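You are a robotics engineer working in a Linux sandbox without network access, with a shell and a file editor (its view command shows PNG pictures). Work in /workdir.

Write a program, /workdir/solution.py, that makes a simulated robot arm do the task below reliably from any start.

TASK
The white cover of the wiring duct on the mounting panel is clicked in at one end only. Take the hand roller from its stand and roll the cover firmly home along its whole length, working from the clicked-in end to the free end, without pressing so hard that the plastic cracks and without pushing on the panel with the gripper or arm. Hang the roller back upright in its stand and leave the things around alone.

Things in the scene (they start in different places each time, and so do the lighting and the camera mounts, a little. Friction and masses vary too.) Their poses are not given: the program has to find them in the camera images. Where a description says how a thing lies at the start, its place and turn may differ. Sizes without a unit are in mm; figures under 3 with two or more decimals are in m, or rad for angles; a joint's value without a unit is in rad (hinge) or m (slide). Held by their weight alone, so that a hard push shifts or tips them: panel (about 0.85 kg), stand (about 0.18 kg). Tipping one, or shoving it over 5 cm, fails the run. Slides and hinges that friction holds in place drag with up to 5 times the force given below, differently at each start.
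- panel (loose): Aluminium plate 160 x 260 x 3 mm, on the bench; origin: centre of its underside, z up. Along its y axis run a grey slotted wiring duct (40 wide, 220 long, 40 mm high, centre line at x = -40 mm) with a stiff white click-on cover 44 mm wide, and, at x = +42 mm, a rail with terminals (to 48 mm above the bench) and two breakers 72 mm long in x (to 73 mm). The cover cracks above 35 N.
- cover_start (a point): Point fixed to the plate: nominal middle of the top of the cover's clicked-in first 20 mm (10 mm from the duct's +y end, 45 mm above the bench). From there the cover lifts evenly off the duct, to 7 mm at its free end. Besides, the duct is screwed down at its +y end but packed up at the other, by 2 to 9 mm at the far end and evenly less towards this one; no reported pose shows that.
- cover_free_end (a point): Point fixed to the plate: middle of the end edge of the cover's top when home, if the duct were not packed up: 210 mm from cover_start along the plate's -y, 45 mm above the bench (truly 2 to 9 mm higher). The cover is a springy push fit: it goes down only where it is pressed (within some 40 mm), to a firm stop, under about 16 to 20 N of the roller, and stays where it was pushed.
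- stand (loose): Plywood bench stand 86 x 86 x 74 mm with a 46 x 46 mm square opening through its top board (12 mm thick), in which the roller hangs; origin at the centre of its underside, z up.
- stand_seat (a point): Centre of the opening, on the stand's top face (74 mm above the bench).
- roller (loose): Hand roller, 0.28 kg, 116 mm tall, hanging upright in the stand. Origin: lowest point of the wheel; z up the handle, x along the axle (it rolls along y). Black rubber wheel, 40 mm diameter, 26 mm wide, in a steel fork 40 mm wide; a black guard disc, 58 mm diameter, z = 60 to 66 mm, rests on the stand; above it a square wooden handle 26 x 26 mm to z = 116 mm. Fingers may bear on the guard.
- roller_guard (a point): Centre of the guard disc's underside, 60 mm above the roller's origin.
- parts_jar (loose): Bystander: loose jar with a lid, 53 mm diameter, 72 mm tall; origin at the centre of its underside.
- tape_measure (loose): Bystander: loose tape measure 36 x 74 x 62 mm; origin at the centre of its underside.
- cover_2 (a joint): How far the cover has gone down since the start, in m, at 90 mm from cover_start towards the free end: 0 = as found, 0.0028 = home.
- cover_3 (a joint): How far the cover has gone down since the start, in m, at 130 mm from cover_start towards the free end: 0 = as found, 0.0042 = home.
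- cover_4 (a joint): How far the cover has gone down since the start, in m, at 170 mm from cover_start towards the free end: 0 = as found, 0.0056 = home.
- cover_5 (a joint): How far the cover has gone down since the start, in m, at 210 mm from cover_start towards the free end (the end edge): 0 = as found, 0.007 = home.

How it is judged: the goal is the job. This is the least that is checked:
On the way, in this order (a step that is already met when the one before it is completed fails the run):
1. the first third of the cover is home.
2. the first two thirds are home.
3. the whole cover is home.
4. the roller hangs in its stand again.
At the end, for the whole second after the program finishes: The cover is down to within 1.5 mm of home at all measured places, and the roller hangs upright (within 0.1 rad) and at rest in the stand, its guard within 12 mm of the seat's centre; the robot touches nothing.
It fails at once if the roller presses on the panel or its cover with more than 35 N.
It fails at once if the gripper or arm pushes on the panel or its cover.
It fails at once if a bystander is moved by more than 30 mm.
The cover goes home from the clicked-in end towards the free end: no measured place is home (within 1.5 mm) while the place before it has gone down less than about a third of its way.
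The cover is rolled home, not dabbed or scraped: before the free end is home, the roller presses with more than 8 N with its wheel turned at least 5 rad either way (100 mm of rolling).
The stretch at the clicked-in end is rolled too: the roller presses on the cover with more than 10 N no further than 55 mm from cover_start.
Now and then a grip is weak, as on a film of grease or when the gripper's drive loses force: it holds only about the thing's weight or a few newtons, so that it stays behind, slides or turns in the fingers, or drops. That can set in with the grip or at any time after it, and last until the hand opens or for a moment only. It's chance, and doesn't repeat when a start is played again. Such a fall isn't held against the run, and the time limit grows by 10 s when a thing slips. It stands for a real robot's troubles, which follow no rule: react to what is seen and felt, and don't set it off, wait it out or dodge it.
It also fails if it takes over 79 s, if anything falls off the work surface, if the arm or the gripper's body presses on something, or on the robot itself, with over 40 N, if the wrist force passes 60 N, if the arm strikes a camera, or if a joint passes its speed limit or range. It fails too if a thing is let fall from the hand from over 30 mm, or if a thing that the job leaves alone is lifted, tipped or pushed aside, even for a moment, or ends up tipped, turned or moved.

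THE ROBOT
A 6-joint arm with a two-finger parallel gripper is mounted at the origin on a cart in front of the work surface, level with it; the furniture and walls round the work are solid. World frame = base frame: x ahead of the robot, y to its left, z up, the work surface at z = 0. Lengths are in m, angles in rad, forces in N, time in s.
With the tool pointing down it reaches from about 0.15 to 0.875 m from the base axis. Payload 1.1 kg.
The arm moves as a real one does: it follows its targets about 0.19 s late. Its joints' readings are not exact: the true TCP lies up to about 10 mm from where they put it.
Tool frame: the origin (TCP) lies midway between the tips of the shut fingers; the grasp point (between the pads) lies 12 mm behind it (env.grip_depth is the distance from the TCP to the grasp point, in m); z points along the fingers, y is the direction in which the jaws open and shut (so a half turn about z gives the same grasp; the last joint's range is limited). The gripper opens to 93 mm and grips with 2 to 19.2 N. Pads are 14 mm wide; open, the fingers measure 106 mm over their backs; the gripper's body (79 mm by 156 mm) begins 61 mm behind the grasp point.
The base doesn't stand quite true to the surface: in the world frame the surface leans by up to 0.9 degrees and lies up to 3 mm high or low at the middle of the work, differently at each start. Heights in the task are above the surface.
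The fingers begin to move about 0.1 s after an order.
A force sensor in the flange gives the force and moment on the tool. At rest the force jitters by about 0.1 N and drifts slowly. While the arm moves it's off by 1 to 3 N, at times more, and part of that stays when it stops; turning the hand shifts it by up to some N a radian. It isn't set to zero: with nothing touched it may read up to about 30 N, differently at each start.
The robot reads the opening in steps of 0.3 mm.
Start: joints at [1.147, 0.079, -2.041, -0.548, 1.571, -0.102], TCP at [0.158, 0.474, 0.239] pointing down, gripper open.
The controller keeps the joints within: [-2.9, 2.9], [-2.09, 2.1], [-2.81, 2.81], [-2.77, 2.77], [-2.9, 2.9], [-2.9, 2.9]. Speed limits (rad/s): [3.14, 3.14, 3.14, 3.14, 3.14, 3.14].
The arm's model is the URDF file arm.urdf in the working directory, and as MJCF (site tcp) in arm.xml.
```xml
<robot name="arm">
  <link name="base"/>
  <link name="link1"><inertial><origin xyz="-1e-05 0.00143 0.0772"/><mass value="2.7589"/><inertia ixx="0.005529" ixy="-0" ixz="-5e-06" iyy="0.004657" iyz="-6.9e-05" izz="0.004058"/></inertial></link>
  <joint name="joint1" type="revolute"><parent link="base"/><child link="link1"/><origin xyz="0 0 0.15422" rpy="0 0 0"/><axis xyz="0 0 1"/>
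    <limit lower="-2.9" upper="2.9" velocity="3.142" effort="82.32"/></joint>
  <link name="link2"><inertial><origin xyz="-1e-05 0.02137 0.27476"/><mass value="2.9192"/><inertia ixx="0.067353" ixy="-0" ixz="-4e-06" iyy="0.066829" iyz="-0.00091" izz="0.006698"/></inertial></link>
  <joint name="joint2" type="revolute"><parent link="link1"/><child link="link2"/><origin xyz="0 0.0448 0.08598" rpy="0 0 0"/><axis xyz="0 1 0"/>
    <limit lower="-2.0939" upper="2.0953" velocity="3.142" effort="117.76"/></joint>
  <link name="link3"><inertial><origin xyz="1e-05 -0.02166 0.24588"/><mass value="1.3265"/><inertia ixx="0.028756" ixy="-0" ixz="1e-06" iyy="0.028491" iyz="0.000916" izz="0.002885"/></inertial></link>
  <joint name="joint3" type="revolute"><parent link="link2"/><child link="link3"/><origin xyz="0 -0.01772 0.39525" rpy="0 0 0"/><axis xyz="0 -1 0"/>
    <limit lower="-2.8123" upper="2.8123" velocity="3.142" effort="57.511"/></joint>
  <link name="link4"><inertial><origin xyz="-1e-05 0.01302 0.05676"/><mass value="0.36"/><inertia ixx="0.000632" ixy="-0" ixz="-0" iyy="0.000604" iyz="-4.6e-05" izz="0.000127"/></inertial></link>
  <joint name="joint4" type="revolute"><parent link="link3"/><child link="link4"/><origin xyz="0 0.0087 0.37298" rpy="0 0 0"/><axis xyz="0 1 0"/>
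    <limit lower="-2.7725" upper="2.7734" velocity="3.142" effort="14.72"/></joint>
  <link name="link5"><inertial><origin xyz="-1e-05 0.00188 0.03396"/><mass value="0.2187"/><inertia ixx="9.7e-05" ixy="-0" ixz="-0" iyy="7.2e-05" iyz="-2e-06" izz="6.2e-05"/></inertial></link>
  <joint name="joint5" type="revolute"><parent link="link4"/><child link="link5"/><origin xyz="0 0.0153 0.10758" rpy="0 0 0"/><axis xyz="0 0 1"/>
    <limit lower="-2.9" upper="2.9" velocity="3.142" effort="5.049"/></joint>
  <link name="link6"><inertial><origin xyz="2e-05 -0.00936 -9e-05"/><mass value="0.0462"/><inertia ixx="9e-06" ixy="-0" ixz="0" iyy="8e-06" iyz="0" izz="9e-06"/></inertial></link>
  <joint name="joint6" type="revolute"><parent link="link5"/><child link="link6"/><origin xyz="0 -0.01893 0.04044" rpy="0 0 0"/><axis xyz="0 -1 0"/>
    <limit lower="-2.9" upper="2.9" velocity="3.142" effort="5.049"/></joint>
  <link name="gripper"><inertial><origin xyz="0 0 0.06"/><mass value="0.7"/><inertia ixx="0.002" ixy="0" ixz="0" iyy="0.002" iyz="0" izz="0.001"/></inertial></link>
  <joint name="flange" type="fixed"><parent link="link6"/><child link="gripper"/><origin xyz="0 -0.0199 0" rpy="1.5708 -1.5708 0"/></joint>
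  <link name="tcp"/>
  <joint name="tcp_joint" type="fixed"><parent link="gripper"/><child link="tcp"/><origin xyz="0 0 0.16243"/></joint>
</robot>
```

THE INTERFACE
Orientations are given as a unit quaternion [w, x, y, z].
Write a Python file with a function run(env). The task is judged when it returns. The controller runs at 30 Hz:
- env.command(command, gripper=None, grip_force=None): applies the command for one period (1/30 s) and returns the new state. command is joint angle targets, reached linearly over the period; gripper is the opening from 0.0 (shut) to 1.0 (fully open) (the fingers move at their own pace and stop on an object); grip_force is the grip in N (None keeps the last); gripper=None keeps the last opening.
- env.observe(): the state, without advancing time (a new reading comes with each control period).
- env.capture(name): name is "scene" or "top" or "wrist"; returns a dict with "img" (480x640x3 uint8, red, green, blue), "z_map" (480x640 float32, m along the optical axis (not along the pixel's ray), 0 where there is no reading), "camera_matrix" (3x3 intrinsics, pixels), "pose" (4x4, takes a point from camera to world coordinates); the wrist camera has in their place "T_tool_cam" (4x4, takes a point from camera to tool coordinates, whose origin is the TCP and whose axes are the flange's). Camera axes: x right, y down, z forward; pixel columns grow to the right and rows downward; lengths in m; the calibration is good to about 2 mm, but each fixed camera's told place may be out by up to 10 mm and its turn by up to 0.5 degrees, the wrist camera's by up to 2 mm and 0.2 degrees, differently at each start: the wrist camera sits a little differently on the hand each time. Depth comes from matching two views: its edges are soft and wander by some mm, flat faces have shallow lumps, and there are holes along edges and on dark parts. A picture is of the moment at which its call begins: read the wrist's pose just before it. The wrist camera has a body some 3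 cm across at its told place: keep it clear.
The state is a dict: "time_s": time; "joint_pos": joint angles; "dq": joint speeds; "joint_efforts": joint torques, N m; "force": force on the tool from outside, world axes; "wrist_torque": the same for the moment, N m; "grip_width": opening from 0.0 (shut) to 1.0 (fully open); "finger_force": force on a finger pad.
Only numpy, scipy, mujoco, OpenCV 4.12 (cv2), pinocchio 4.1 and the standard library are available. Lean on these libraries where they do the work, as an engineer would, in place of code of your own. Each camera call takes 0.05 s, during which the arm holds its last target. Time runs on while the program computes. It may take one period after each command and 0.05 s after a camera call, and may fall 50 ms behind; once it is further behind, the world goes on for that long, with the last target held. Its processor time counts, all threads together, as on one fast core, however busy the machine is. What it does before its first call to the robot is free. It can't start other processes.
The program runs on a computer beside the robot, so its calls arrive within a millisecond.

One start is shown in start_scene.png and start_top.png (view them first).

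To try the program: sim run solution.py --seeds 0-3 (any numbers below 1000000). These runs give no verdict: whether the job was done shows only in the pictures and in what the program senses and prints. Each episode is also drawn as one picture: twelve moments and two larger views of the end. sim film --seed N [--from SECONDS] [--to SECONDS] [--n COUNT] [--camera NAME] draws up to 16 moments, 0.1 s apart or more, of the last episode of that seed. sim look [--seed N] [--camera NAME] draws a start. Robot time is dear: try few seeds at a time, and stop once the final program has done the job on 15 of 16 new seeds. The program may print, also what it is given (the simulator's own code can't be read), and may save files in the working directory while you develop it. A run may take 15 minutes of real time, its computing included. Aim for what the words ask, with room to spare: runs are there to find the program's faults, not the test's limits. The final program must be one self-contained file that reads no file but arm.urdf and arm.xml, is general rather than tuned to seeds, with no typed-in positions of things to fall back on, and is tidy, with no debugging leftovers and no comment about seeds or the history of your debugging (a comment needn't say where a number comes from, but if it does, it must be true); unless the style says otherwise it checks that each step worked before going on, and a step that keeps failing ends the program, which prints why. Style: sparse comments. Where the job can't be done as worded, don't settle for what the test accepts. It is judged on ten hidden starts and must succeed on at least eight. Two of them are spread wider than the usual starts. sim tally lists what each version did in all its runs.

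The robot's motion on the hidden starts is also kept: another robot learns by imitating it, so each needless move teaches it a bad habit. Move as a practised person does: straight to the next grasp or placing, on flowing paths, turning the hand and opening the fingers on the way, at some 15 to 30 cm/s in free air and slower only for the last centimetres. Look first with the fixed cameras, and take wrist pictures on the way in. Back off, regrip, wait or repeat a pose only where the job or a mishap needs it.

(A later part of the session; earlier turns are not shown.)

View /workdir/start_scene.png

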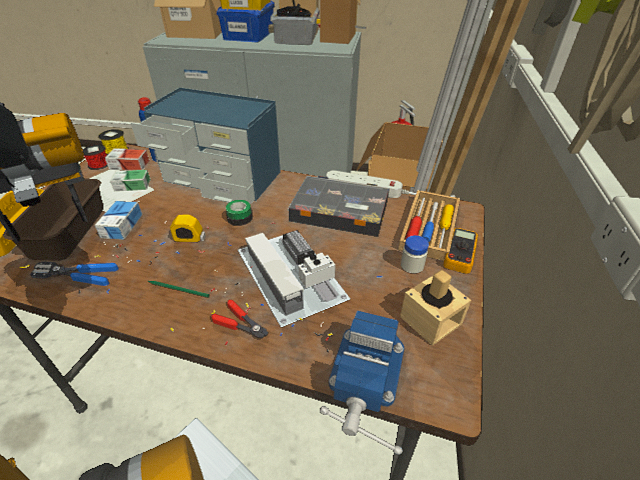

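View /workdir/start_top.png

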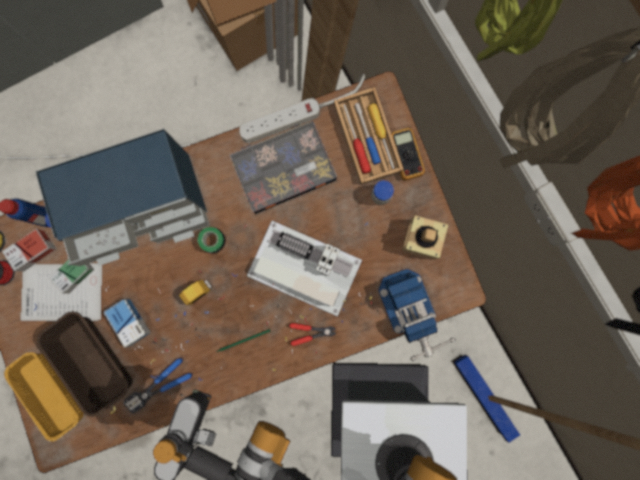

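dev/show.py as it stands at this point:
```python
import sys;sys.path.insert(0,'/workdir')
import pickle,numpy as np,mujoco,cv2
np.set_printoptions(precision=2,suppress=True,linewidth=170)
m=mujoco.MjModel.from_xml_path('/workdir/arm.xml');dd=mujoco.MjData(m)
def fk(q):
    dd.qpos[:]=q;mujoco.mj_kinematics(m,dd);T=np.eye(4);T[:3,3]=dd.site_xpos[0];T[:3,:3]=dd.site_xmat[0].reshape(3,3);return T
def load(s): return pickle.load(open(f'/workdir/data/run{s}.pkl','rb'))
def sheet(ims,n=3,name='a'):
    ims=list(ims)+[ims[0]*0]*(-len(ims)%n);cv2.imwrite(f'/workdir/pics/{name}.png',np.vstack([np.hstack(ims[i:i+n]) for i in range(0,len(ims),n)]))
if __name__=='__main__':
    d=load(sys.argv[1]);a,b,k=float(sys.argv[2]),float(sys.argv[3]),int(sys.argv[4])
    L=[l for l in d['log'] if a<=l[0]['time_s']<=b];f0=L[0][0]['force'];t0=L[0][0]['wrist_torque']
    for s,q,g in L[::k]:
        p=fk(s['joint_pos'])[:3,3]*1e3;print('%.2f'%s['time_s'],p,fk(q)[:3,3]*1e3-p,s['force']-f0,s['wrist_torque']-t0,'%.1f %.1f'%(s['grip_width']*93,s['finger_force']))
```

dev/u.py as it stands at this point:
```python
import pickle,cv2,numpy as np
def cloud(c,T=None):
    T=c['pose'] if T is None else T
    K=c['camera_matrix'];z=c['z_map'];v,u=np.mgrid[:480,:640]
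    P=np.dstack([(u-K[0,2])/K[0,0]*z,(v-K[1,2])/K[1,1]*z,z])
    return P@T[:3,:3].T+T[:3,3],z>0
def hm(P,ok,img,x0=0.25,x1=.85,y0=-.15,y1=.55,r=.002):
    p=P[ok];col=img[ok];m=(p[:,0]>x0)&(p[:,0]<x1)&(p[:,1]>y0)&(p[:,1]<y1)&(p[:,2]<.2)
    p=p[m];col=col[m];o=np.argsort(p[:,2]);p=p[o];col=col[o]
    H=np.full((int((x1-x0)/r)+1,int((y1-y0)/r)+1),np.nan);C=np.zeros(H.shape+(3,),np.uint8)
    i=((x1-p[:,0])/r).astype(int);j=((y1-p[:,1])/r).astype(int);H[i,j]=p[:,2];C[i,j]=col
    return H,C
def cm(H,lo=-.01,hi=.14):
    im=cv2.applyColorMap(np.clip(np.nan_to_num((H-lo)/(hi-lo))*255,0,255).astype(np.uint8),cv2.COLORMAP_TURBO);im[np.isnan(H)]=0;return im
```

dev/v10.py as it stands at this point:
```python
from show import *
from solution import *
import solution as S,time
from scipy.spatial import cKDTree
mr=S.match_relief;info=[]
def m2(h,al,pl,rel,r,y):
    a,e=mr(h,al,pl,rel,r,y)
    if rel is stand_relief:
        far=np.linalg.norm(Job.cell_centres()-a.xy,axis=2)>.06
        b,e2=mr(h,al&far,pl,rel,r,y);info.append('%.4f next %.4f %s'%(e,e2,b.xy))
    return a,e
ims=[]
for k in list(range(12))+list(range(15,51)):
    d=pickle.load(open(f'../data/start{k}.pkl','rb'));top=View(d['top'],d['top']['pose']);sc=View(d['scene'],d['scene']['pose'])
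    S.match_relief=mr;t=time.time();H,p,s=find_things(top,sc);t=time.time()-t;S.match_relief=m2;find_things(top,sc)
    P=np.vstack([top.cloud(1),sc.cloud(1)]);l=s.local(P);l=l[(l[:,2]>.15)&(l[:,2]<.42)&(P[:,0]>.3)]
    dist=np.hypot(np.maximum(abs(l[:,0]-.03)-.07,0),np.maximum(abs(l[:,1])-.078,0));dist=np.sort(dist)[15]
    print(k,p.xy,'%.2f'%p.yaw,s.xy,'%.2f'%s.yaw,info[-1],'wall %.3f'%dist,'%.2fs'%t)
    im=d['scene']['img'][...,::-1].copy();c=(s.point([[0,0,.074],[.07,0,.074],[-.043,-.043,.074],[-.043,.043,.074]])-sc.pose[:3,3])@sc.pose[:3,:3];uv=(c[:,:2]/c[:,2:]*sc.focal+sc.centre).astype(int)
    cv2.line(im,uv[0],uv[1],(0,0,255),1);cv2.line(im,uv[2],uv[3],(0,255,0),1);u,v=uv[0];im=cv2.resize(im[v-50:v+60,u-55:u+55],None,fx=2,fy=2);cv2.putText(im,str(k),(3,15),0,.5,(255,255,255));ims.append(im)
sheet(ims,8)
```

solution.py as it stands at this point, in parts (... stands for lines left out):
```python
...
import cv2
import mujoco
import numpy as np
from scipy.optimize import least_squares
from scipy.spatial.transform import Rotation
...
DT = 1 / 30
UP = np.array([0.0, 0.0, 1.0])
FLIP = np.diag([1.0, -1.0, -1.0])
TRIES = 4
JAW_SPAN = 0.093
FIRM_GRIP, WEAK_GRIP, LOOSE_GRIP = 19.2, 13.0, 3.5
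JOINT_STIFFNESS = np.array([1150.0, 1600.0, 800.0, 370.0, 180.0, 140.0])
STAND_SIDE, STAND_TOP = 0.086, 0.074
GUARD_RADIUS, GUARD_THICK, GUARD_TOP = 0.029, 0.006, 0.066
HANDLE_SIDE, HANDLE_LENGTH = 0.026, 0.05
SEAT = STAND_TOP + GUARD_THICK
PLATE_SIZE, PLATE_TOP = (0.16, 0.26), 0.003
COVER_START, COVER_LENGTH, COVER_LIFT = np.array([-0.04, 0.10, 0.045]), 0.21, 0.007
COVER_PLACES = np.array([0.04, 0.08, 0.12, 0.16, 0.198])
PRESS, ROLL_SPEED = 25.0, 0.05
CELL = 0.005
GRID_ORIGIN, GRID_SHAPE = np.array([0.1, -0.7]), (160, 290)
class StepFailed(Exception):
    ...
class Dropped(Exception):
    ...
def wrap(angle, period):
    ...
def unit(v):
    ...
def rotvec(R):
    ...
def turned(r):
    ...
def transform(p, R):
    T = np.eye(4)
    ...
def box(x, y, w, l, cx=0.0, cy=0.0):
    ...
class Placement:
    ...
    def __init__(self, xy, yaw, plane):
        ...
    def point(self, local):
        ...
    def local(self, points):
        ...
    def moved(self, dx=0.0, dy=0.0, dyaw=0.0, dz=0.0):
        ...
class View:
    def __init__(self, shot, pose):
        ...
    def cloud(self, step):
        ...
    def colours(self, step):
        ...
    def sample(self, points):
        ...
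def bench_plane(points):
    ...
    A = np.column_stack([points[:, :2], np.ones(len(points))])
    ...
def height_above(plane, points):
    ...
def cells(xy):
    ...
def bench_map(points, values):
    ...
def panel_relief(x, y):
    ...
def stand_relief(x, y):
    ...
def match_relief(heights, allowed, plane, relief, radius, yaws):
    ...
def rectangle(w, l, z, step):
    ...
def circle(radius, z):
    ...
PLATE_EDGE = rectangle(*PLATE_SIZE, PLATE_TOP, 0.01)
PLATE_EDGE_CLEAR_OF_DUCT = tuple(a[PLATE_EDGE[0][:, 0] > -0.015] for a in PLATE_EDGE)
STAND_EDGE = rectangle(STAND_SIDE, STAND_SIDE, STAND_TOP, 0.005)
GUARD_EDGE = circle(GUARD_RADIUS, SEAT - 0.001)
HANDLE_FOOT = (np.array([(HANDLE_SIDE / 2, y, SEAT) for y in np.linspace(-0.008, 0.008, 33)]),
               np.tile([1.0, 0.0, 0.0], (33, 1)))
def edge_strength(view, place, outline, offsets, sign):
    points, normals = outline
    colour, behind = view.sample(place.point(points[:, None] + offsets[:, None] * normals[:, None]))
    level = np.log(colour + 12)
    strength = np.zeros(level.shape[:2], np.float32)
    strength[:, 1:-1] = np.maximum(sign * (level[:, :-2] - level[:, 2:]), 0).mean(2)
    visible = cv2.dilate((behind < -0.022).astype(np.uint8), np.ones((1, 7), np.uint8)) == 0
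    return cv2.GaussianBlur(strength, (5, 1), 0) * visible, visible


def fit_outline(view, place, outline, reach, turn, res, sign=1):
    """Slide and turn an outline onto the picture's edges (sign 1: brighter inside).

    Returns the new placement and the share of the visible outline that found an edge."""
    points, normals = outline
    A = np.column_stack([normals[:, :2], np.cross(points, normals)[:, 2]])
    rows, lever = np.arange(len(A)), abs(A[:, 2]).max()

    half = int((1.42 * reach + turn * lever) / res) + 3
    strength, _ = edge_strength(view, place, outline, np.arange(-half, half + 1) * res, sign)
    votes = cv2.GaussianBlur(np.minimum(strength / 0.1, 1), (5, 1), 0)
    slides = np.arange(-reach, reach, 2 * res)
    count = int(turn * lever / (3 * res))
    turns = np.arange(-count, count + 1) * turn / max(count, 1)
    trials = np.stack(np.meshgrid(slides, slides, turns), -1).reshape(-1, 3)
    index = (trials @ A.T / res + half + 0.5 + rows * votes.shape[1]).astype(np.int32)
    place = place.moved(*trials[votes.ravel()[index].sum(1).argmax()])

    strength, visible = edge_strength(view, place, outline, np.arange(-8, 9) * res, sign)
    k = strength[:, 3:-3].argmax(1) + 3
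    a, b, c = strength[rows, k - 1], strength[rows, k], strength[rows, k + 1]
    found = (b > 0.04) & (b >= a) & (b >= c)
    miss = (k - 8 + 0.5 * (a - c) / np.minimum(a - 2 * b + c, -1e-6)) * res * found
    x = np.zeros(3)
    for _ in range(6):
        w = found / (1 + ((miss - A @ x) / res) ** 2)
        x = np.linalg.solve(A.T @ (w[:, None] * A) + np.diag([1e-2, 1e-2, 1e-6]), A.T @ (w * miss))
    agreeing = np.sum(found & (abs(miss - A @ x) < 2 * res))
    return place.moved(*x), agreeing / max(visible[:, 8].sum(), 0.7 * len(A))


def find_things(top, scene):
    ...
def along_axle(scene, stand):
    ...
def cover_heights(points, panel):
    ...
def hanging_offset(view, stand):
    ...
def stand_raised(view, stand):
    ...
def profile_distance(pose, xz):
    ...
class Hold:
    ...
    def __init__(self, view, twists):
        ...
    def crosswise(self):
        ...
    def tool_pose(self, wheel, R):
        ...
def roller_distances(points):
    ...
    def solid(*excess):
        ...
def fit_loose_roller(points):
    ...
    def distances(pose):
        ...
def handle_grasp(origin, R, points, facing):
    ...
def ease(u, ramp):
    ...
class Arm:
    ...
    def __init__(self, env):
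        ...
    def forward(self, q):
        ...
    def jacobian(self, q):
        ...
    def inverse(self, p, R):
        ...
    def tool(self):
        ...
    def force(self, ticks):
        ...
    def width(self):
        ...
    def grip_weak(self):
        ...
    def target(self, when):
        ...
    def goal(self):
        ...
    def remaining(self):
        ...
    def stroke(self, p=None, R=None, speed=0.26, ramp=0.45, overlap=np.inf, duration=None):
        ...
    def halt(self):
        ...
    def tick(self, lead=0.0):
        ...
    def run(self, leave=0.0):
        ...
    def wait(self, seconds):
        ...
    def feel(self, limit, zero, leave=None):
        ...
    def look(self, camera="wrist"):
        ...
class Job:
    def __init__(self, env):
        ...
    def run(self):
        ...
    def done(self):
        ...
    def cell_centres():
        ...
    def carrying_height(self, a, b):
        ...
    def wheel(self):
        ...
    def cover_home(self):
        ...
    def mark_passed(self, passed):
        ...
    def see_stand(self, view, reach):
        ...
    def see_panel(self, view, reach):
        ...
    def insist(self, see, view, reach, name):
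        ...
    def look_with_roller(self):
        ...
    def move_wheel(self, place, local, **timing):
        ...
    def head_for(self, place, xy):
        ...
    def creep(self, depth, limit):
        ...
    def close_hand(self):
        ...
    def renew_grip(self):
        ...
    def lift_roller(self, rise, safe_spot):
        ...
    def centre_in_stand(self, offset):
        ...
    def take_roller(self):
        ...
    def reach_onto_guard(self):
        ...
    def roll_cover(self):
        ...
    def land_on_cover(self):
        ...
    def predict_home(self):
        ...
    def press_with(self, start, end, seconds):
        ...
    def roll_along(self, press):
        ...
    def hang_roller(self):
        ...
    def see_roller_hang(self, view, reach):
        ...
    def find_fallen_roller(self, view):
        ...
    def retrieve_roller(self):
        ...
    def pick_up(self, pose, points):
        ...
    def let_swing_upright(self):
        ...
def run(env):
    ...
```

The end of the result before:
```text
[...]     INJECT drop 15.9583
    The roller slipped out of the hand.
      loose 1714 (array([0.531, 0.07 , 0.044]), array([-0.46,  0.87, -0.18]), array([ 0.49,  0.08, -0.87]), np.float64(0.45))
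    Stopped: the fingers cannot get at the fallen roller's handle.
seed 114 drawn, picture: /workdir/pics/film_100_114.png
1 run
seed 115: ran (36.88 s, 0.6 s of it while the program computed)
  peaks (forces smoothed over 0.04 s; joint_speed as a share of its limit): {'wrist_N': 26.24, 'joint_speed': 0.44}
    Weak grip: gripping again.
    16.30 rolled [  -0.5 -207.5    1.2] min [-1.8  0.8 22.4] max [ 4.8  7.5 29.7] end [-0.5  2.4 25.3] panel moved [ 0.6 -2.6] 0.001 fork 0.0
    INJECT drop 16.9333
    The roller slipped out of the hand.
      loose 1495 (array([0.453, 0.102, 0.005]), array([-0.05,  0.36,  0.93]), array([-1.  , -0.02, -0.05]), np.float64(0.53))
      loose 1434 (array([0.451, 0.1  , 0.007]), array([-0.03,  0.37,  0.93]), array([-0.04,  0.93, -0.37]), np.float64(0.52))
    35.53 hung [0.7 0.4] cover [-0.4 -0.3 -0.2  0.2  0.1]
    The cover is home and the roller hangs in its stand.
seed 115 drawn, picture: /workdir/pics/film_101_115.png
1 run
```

```bash
cd /workdir/dev; cat > v14.py <<'E'
from show import *
from solution import *
from u import cm
d=load(112);S=d['shots']
V=[View(c,c['pose'] if n!='wrist' else fk(s['joint_pos'])@c['T_tool_cam']) for n,s,c in S]
H,p,st=find_things(V[0],V[1]);print(st.xy,st.yaw,st.plane)
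for v in V[2:]:
    pts=v.cloud(4);s=Placement(st.xy,st.yaw,bench_plane(pts));s2,su=fit_outline(v,s,STAND_EDGE,.035,.12,.0005);print(s.plane,s2.xy,s2.yaw,su)
    x,y,z=s2.local(pts).T;b=box(x,y,.076,.076)&(np.hypot(x,y)>.033);print(np.percentile(z[b],[10,50,90])*1e3)
sheet([S[0][2]['img'][...,::-1]]+[c['img'][...,::-1] for n,s,c in S[2:4]]+[load(111)['shots'][-1][2]['img'][...,::-1],load(114)['shots'][-1][2]['img'][...,::-1],load(115)['shots'][-6][2]['img'][...,::-1]])
E
python3 v14.py
```

View /workdir/pics/a.png

```text
[ 0.6  -0.01] -0.05514179536698305 [ 0.02 -0.   -0.01]
[ 0.02 -0.   -0.01] [ 0.61 -0.03] -0.09151211735489492 0.5147058823529411
[ 73.86  78.18 274.05]
[ 0.02 -0.   -0.01] [ 0.61 -0.03] -0.08212693895491469 0.5882352941176471
[ 73.87  75.96 264.26]
```

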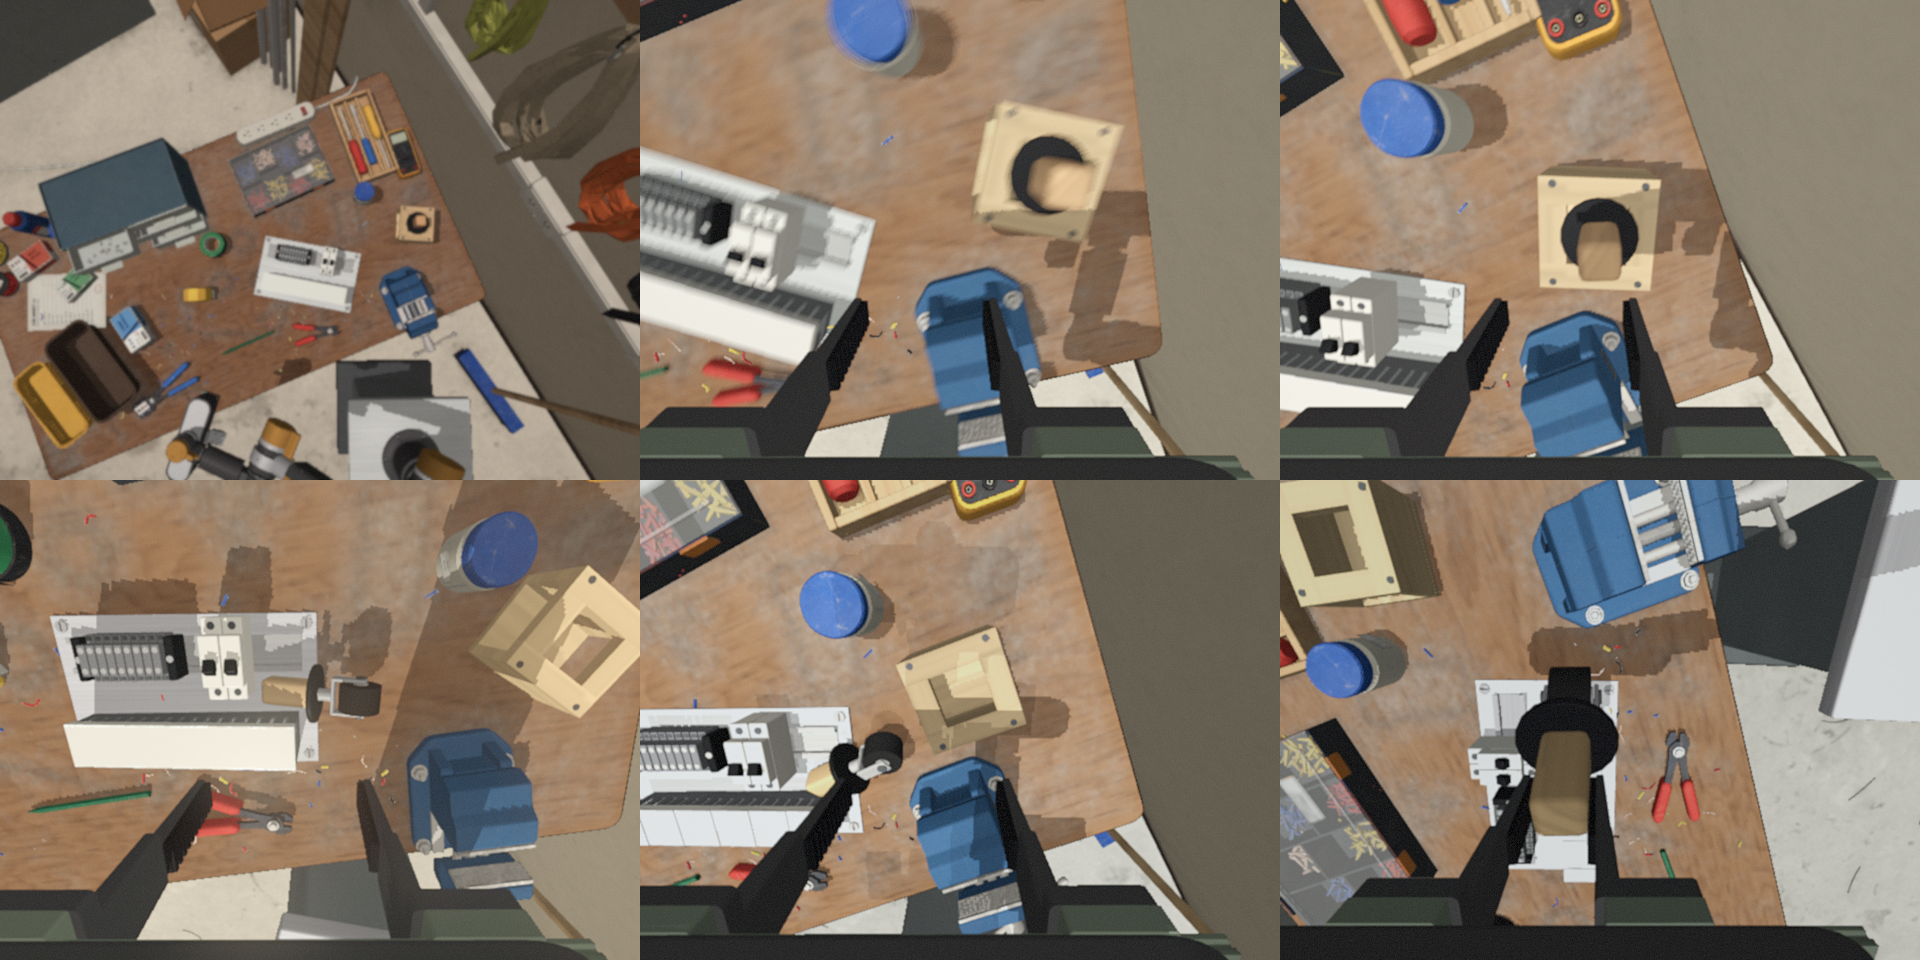

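```bash
cd /workdir/dev; cat >> v14.py <<'E'
ims=[]
for v in V[2:4]:
    pts=v.cloud(4);s=Placement(st.xy,st.yaw,bench_plane(pts));s2,su=fit_outline(v,s,STAND_EDGE,.035,.12,.0005)
    im=cv2.resize(v.shot['img'][...,::-1],None,fx=4,fy=4,interpolation=2);c=(s2.point(STAND_EDGE[0])-v.pose[:3,3])@v.pose[:3,:3];uv=c[:,:2]/c[:,2:]*v.focal+v.centre
    for u in uv: cv2.circle(im,((u+.5)*4).astype(int),2,(0,0,255),-1)
    u=(uv.mean(0)*4).astype(int);ims.append(im[u[1]-360:u[1]+360,u[0]-480:u[0]+480])
    z=v.shot['z_map'];ims.append(cv2.resize(cm(np.where(z>0,z,np.nan),0,.4),(960,720)))
sheet(ims,2)
E
python3 v14.py >/dev/null
```

View /workdir/pics/a.png

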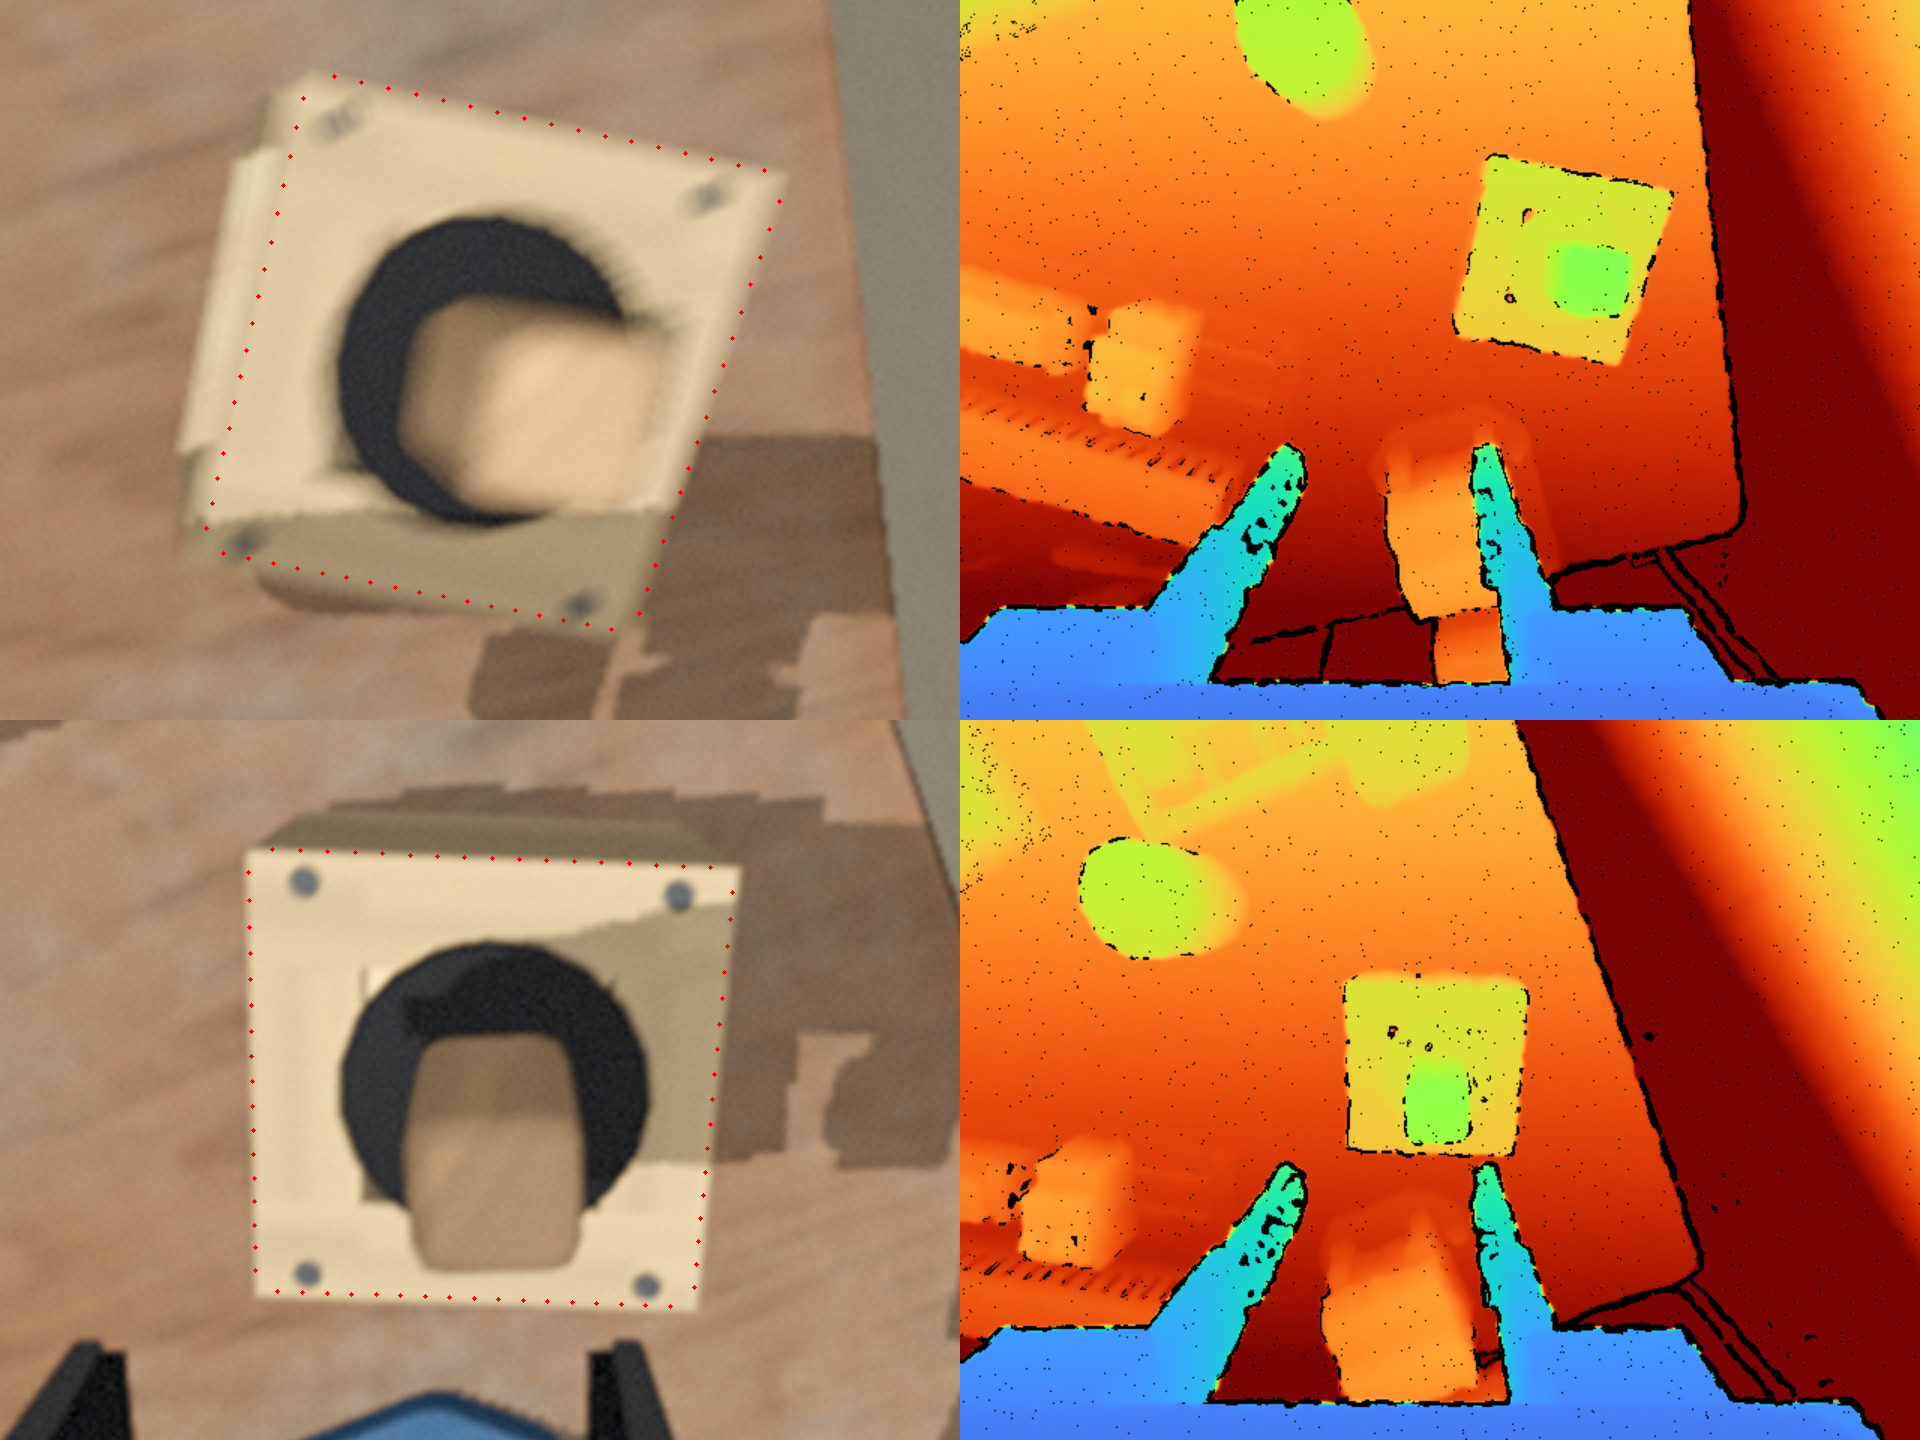

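```bash
cd /workdir/dev; cat > v15.py <<'E'
from show import *
import glob,re,types
src=open('../solution.py').read()
runs=[k for k in map(lambda f:int(re.findall(r'run(\d+)',f)[0]),glob.glob('../data/run*.pkl'))]
mods={}
for th,sat in ((.04,.1),(.02,.06),(.012,.05)):
    M=types.ModuleType('m');exec(src.replace('b > 0.04','b > %g'%th).replace('strength / 0.1','strength / %g'%sat),M.__dict__);mods[th]=M
R={th:dict(s=[],sb=[],p=[],pb=[]) for th in mods};dev=[]
for k in runs:
    d=load(k)
    if len(d['shots'])>20: continue
    M=mods[.04];V=[M.View(c,c['pose'] if n!='wrist' else fk(s['joint_pos'])@c['T_tool_cam']) for n,s,c in d['shots']]
    _,p,st=M.find_things(V[0],V[1])
    for v in V[2:]:
        if 'T_tool_cam' not in v.shot: continue
        tool=v.pose@np.linalg.inv(v.shot['T_tool_cam']);pl=M.bench_plane(v.cloud(5))
        for key,o,pr,near,turn,res in (('s',M.STAND_EDGE,st,np.linalg.norm(tool[:2,3]-st.xy)<.13,.12,.0005),('p',M.PLATE_EDGE_CLEAR_OF_DUCT,p,np.linalg.norm(tool[:2,3]-p.point([-.04,.02,0])[:2])<.1,.05,.0007)):
            if not near: continue
            xs=[]
            for th,N in mods.items():
                f,su=N.fit_outline(v,N.Placement(pr.xy,pr.yaw,pl),o,.03,turn,res);R[th][key].append(su);xs.append(f.xy)
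                R[th][key+'b'].append(N.fit_outline(v,f.moved(.025,.025),o,.012,turn,res)[1])
            if np.ptp(xs,axis=0).max()>.001: print(k,key,np.array(xs).ravel()*1e3,[round(R[t][key][-1],2) for t in mods])
for th in R:
    print(th);
    for key in 'sp': print('  ',key,len(R[th][key]),np.sort(R[th][key])[:10],'false',np.sort(R[th][key+'b'])[-4:])
E
python3 v15.py
```

```text
100 s [595.15 -47.58 592.03 -50.66 591.38 -50.05] [np.float64(0.49), np.float64(0.4), np.float64(0.41)]
110 p [494.25 277.52 494.83 276.21 494.83 276.21] [np.float64(0.76), np.float64(0.75), np.float64(0.75)]
14 s [614.77   1.35 603.87  -3.38 603.87  -3.39] [np.float64(0.65), np.float64(0.87), np.float64(0.87)]
14 s [612.66   0.79 604.15  -2.91 604.15  -2.92] [np.float64(0.8), np.float64(0.97), np.float64(0.97)]
0.04
   s 168 [0.46 0.49 0.51 0.51 0.6  0.62 0.63 0.63 0.64 0.65] false [0.34 0.35 0.37 0.43]
   p 111 [0.72 0.74 0.75 0.76 0.76 0.76 0.76 0.76 0.76 0.76] false [0.12 0.13 0.15 0.18]
0.02
   s 168 [0.4  0.48 0.51 0.6  0.63 0.64 0.67 0.67 0.68 0.69] false [0.41 0.43 0.46 0.47]
   p 111 [0.72 0.74 0.75 0.75 0.76 0.76 0.76 0.76 0.76 0.76] false [0.28 0.3  0.3  0.3 ]
0.012
   s 168 [0.41 0.51 0.52 0.6  0.64 0.67 0.69 0.7  0.71 0.72] false [0.47 0.47 0.5  0.5 ]
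   p 111 [0.72 0.74 0.75 0.75 0.76 0.76 0.76 0.76 0.76 0.76] false [0.43 0.43 0.47 0.47]
```

```bash
cd /workdir; python3 - <<'E'
s=open('solution.py').read()
def rep(a,b):
    global s
    assert s.count(a)==1,(s.count(a),a); s=s.replace(a,b)
rep('''    return cv2.GaussianBlur(strength, (5, 1), 0) * visible, visible
''','''    # An edge counts only if the surface just inside it does not lie far below the outline.
    strength[:, 8:] *= ~(behind[:, :-8] > 0.02)
    return cv2.GaussianBlur(strength, (5, 1), 0) * visible, visible
''')
rep("half = int((1.42 * reach + turn * lever) / res) + 3","half = int((1.42 * reach + turn * lever) / res) + 9")
rep("b > 0.04","b > 0.02");rep("strength / 0.1,","strength / 0.06,")
open('solution.py','w').write(s)
E
cd dev; sed -i "s/for th,sat in .*/for th,sat in ((.04,.1),(.02,.06)):/; s/'b > 0.04'/'b > 0.02'/; s/'strength \/ 0.1'/'strength \/ 0.06'/" v15.py
python3 - <<'E'
s=open('v15.py').read()
s=s.replace("            if np.ptp(xs","            if key=='s' and su<.66: print('low',k,su,f.xy*1e3,tool[:3,3]*1e3);im=v.shot['img'][...,::-1].copy();c=(f.point(o[0])-v.pose[:3,3])@v.pose[:3,:3];[cv2.circle(im,u.round().astype(int),1,(0,0,255),-1) for u in c[:,:2]/c[:,2:]*v.focal+v.centre];dev.append(im)\n            if np.ptp(xs")+"sheet(dev)\n"
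open('v15.py','w').write(s)
E
python3 v15.py; python3 v10.py | awk '{print}' | cut -c1-50 | head -50 | paste - - -
```

```text
low 100 0.4411764705882353 [592.47 -47.5 ] [535.63   1.37 183.86]
100 s [594.55 -47.56 592.47 -47.5 ] [np.float64(0.5), np.float64(0.44)]
110 p [494.25 277.52 494.83 276.21] [np.float64(0.76), np.float64(0.75)]
low 3 0.631578947368421 [650.49  39.38] [640.49  52.54 177.45]
low 40 0.47058823529411764 [605.42 -55.07] [539.67  -2.64 179.66]
low 112 0.5147058823529411 [611.3  -28.22] [546.8   47.71 181.19]
0.04
   s 168 [0.46 0.5  0.54 0.6  0.62 0.62 0.63 0.63 0.65 0.66] false [0.19 0.2  0.23 0.32]
   p 111 [0.72 0.74 0.75 0.76 0.76 0.76 0.76 0.76 0.76 0.76] false [0.12 0.13 0.15 0.18]
0.02
   s 168 [0.44 0.47 0.51 0.63 0.66 0.67 0.67 0.68 0.69 0.69] false [0.27 0.28 0.31 0.32]
   p 111 [0.72 0.74 0.75 0.75 0.76 0.76 0.76 0.76 0.76 0.76] false [0.28 0.3  0.3  0.3 ]
0 [0.51 0.31] -0.01 [0.6  0.09] 0.61 0.0127 next 0	1 [0.52 0.25] 0.41 [ 0.54 -0.09] 0.26 0.0114 next 	2 [0.5  0.27] 0.25 [0.58 0.05] -0.00 0.0147 next 0
3 [0.46 0.26] -0.06 [0.64 0.03] 0.21 0.0149 next 0	4 [0.51 0.23] -0.39 [ 0.59 -0.01] 0.57 0.0147 next	5 [0.46 0.34] 0.28 [ 0.6  -0.04] -0.47 0.0168 next
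6 [0.49 0.25] 0.37 [ 0.58 -0.07] 0.33 0.0112 next 	7 [0.47 0.34] 0.39 [0.58 0.02] 0.59 0.0143 next 0.	8 [0.52 0.22] -0.22 [ 0.57 -0.02] -0.22 0.0125 nex
9 [0.54 0.26] 0.26 [0.6  0.02] -0.26 0.0163 next 0	10 [0.49 0.25] 0.03 [ 0.6  -0.05] 0.01 0.0160 next	11 [0.45 0.28] -0.01 [ 0.56 -0.01] 0.24 0.0131 nex
15 [0.48 0.28] -0.13 [0.64 0.05] -0.02 0.0152 next	16 [0.47 0.28] -0.22 [ 0.6  -0.05] -0.67 0.0160 ne	17 [0.51 0.28] 0.13 [0.55 0.08] 0.40 0.0126 next 0
18 [0.52 0.26] 0.03 [ 0.64 -0.01] -0.07 0.0163 nex	19 [0.51 0.31] -0.04 [0.61 0.08] 0.32 0.0137 next 	20 [0.46 0.25] 0.04 [ 0.63 -0.04] 0.12 0.0157 next
21 [0.47 0.34] 0.39 [0.63 0.03] 0.47 0.0120 next 0	22 [0.48 0.24] 0.03 [0.63 0.01] -0.48 0.0159 next 	23 [0.47 0.25] 0.13 [ 0.61 -0.02] -0.13 0.0175 nex
24 [0.44 0.29] 0.10 [ 0.55 -0.04] -0.25 0.0136 nex	25 [0.48 0.29] 0.14 [0.58 0.02] -0.08 0.0143 next 	26 [0.52 0.29] 0.52 [ 0.58 -0.05] -0.37 0.0177 nex
27 [0.49 0.29] -0.05 [0.59 0.03] -0.35 0.0152 next	28 [0.51 0.3 ] 0.09 [0.64 0.04] -0.03 0.0154 next 	29 [0.5  0.28] 0.14 [0.58 0.05] -0.37 0.0126 next 
30 [0.46 0.24] -0.14 [ 0.59 -0.06] -0.25 0.0144 ne	31 [0.54 0.3 ] 0.17 [ 0.47 -0.12] 0.48 0.0100 next	32 [0.52 0.25] -0.07 [0.6  0.03] -0.12 0.0154 next
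33 [0.53 0.31] 0.20 [0.64 0.06] 0.15 0.0124 next 0	34 [0.47 0.23] -0.02 [ 0.65 -0.05] 0.07 0.0170 nex	35 [0.49 0.3 ] 0.45 [0.57 0.05] 0.20 0.0147 next 0
36 [0.48 0.28] 0.09 [ 0.59 -0.02] 0.16 0.0138 next	37 [0.52 0.28] 0.48 [0.57 0.07] -0.17 0.0130 next 	38 [0.46 0.24] 0.06 [ 0.63 -0.04] -0.26 0.0158 nex
39 [0.47 0.33] 0.37 [0.63 0.02] 0.38 0.0123 next 0	40 [0.45 0.29] -0.18 [ 0.58 -0.06] -0.09 0.0125 ne	41 [0.53 0.19] 0.43 [ 0.54 -0.07] -0.38 0.0143 nex
42 [0.56 0.24] 0.37 [ 0.6  -0.03] -0.51 0.0129 nex	43 [0.49 0.26] 0.34 [ 0.59 -0.06] -0.16 0.0153 nex	44 [0.48 0.3 ] 0.32 [ 0.6 -0. ] 0.43 0.0144 next 0
45 [0.47 0.32] 0.30 [0.59 0.02] -0.20 0.0139 next 	46 [0.49 0.23] -0.14 [ 0.62 -0.04] 0.00 0.0179 nex	47 [0.52 0.25] 0.25 [0.66 0.  ] 0.13 0.0135 next 0
48 [0.53 0.29] 0.02 [0.6  0.01] 0.53 0.0123 next 0	49 [0.48 0.31] 0.04 [0.62 0.06] -0.10 0.0135 next 	50 [0.47 0.27] 0.18 [ 0.56 -0.  ] 0.05 0.0127 next
```

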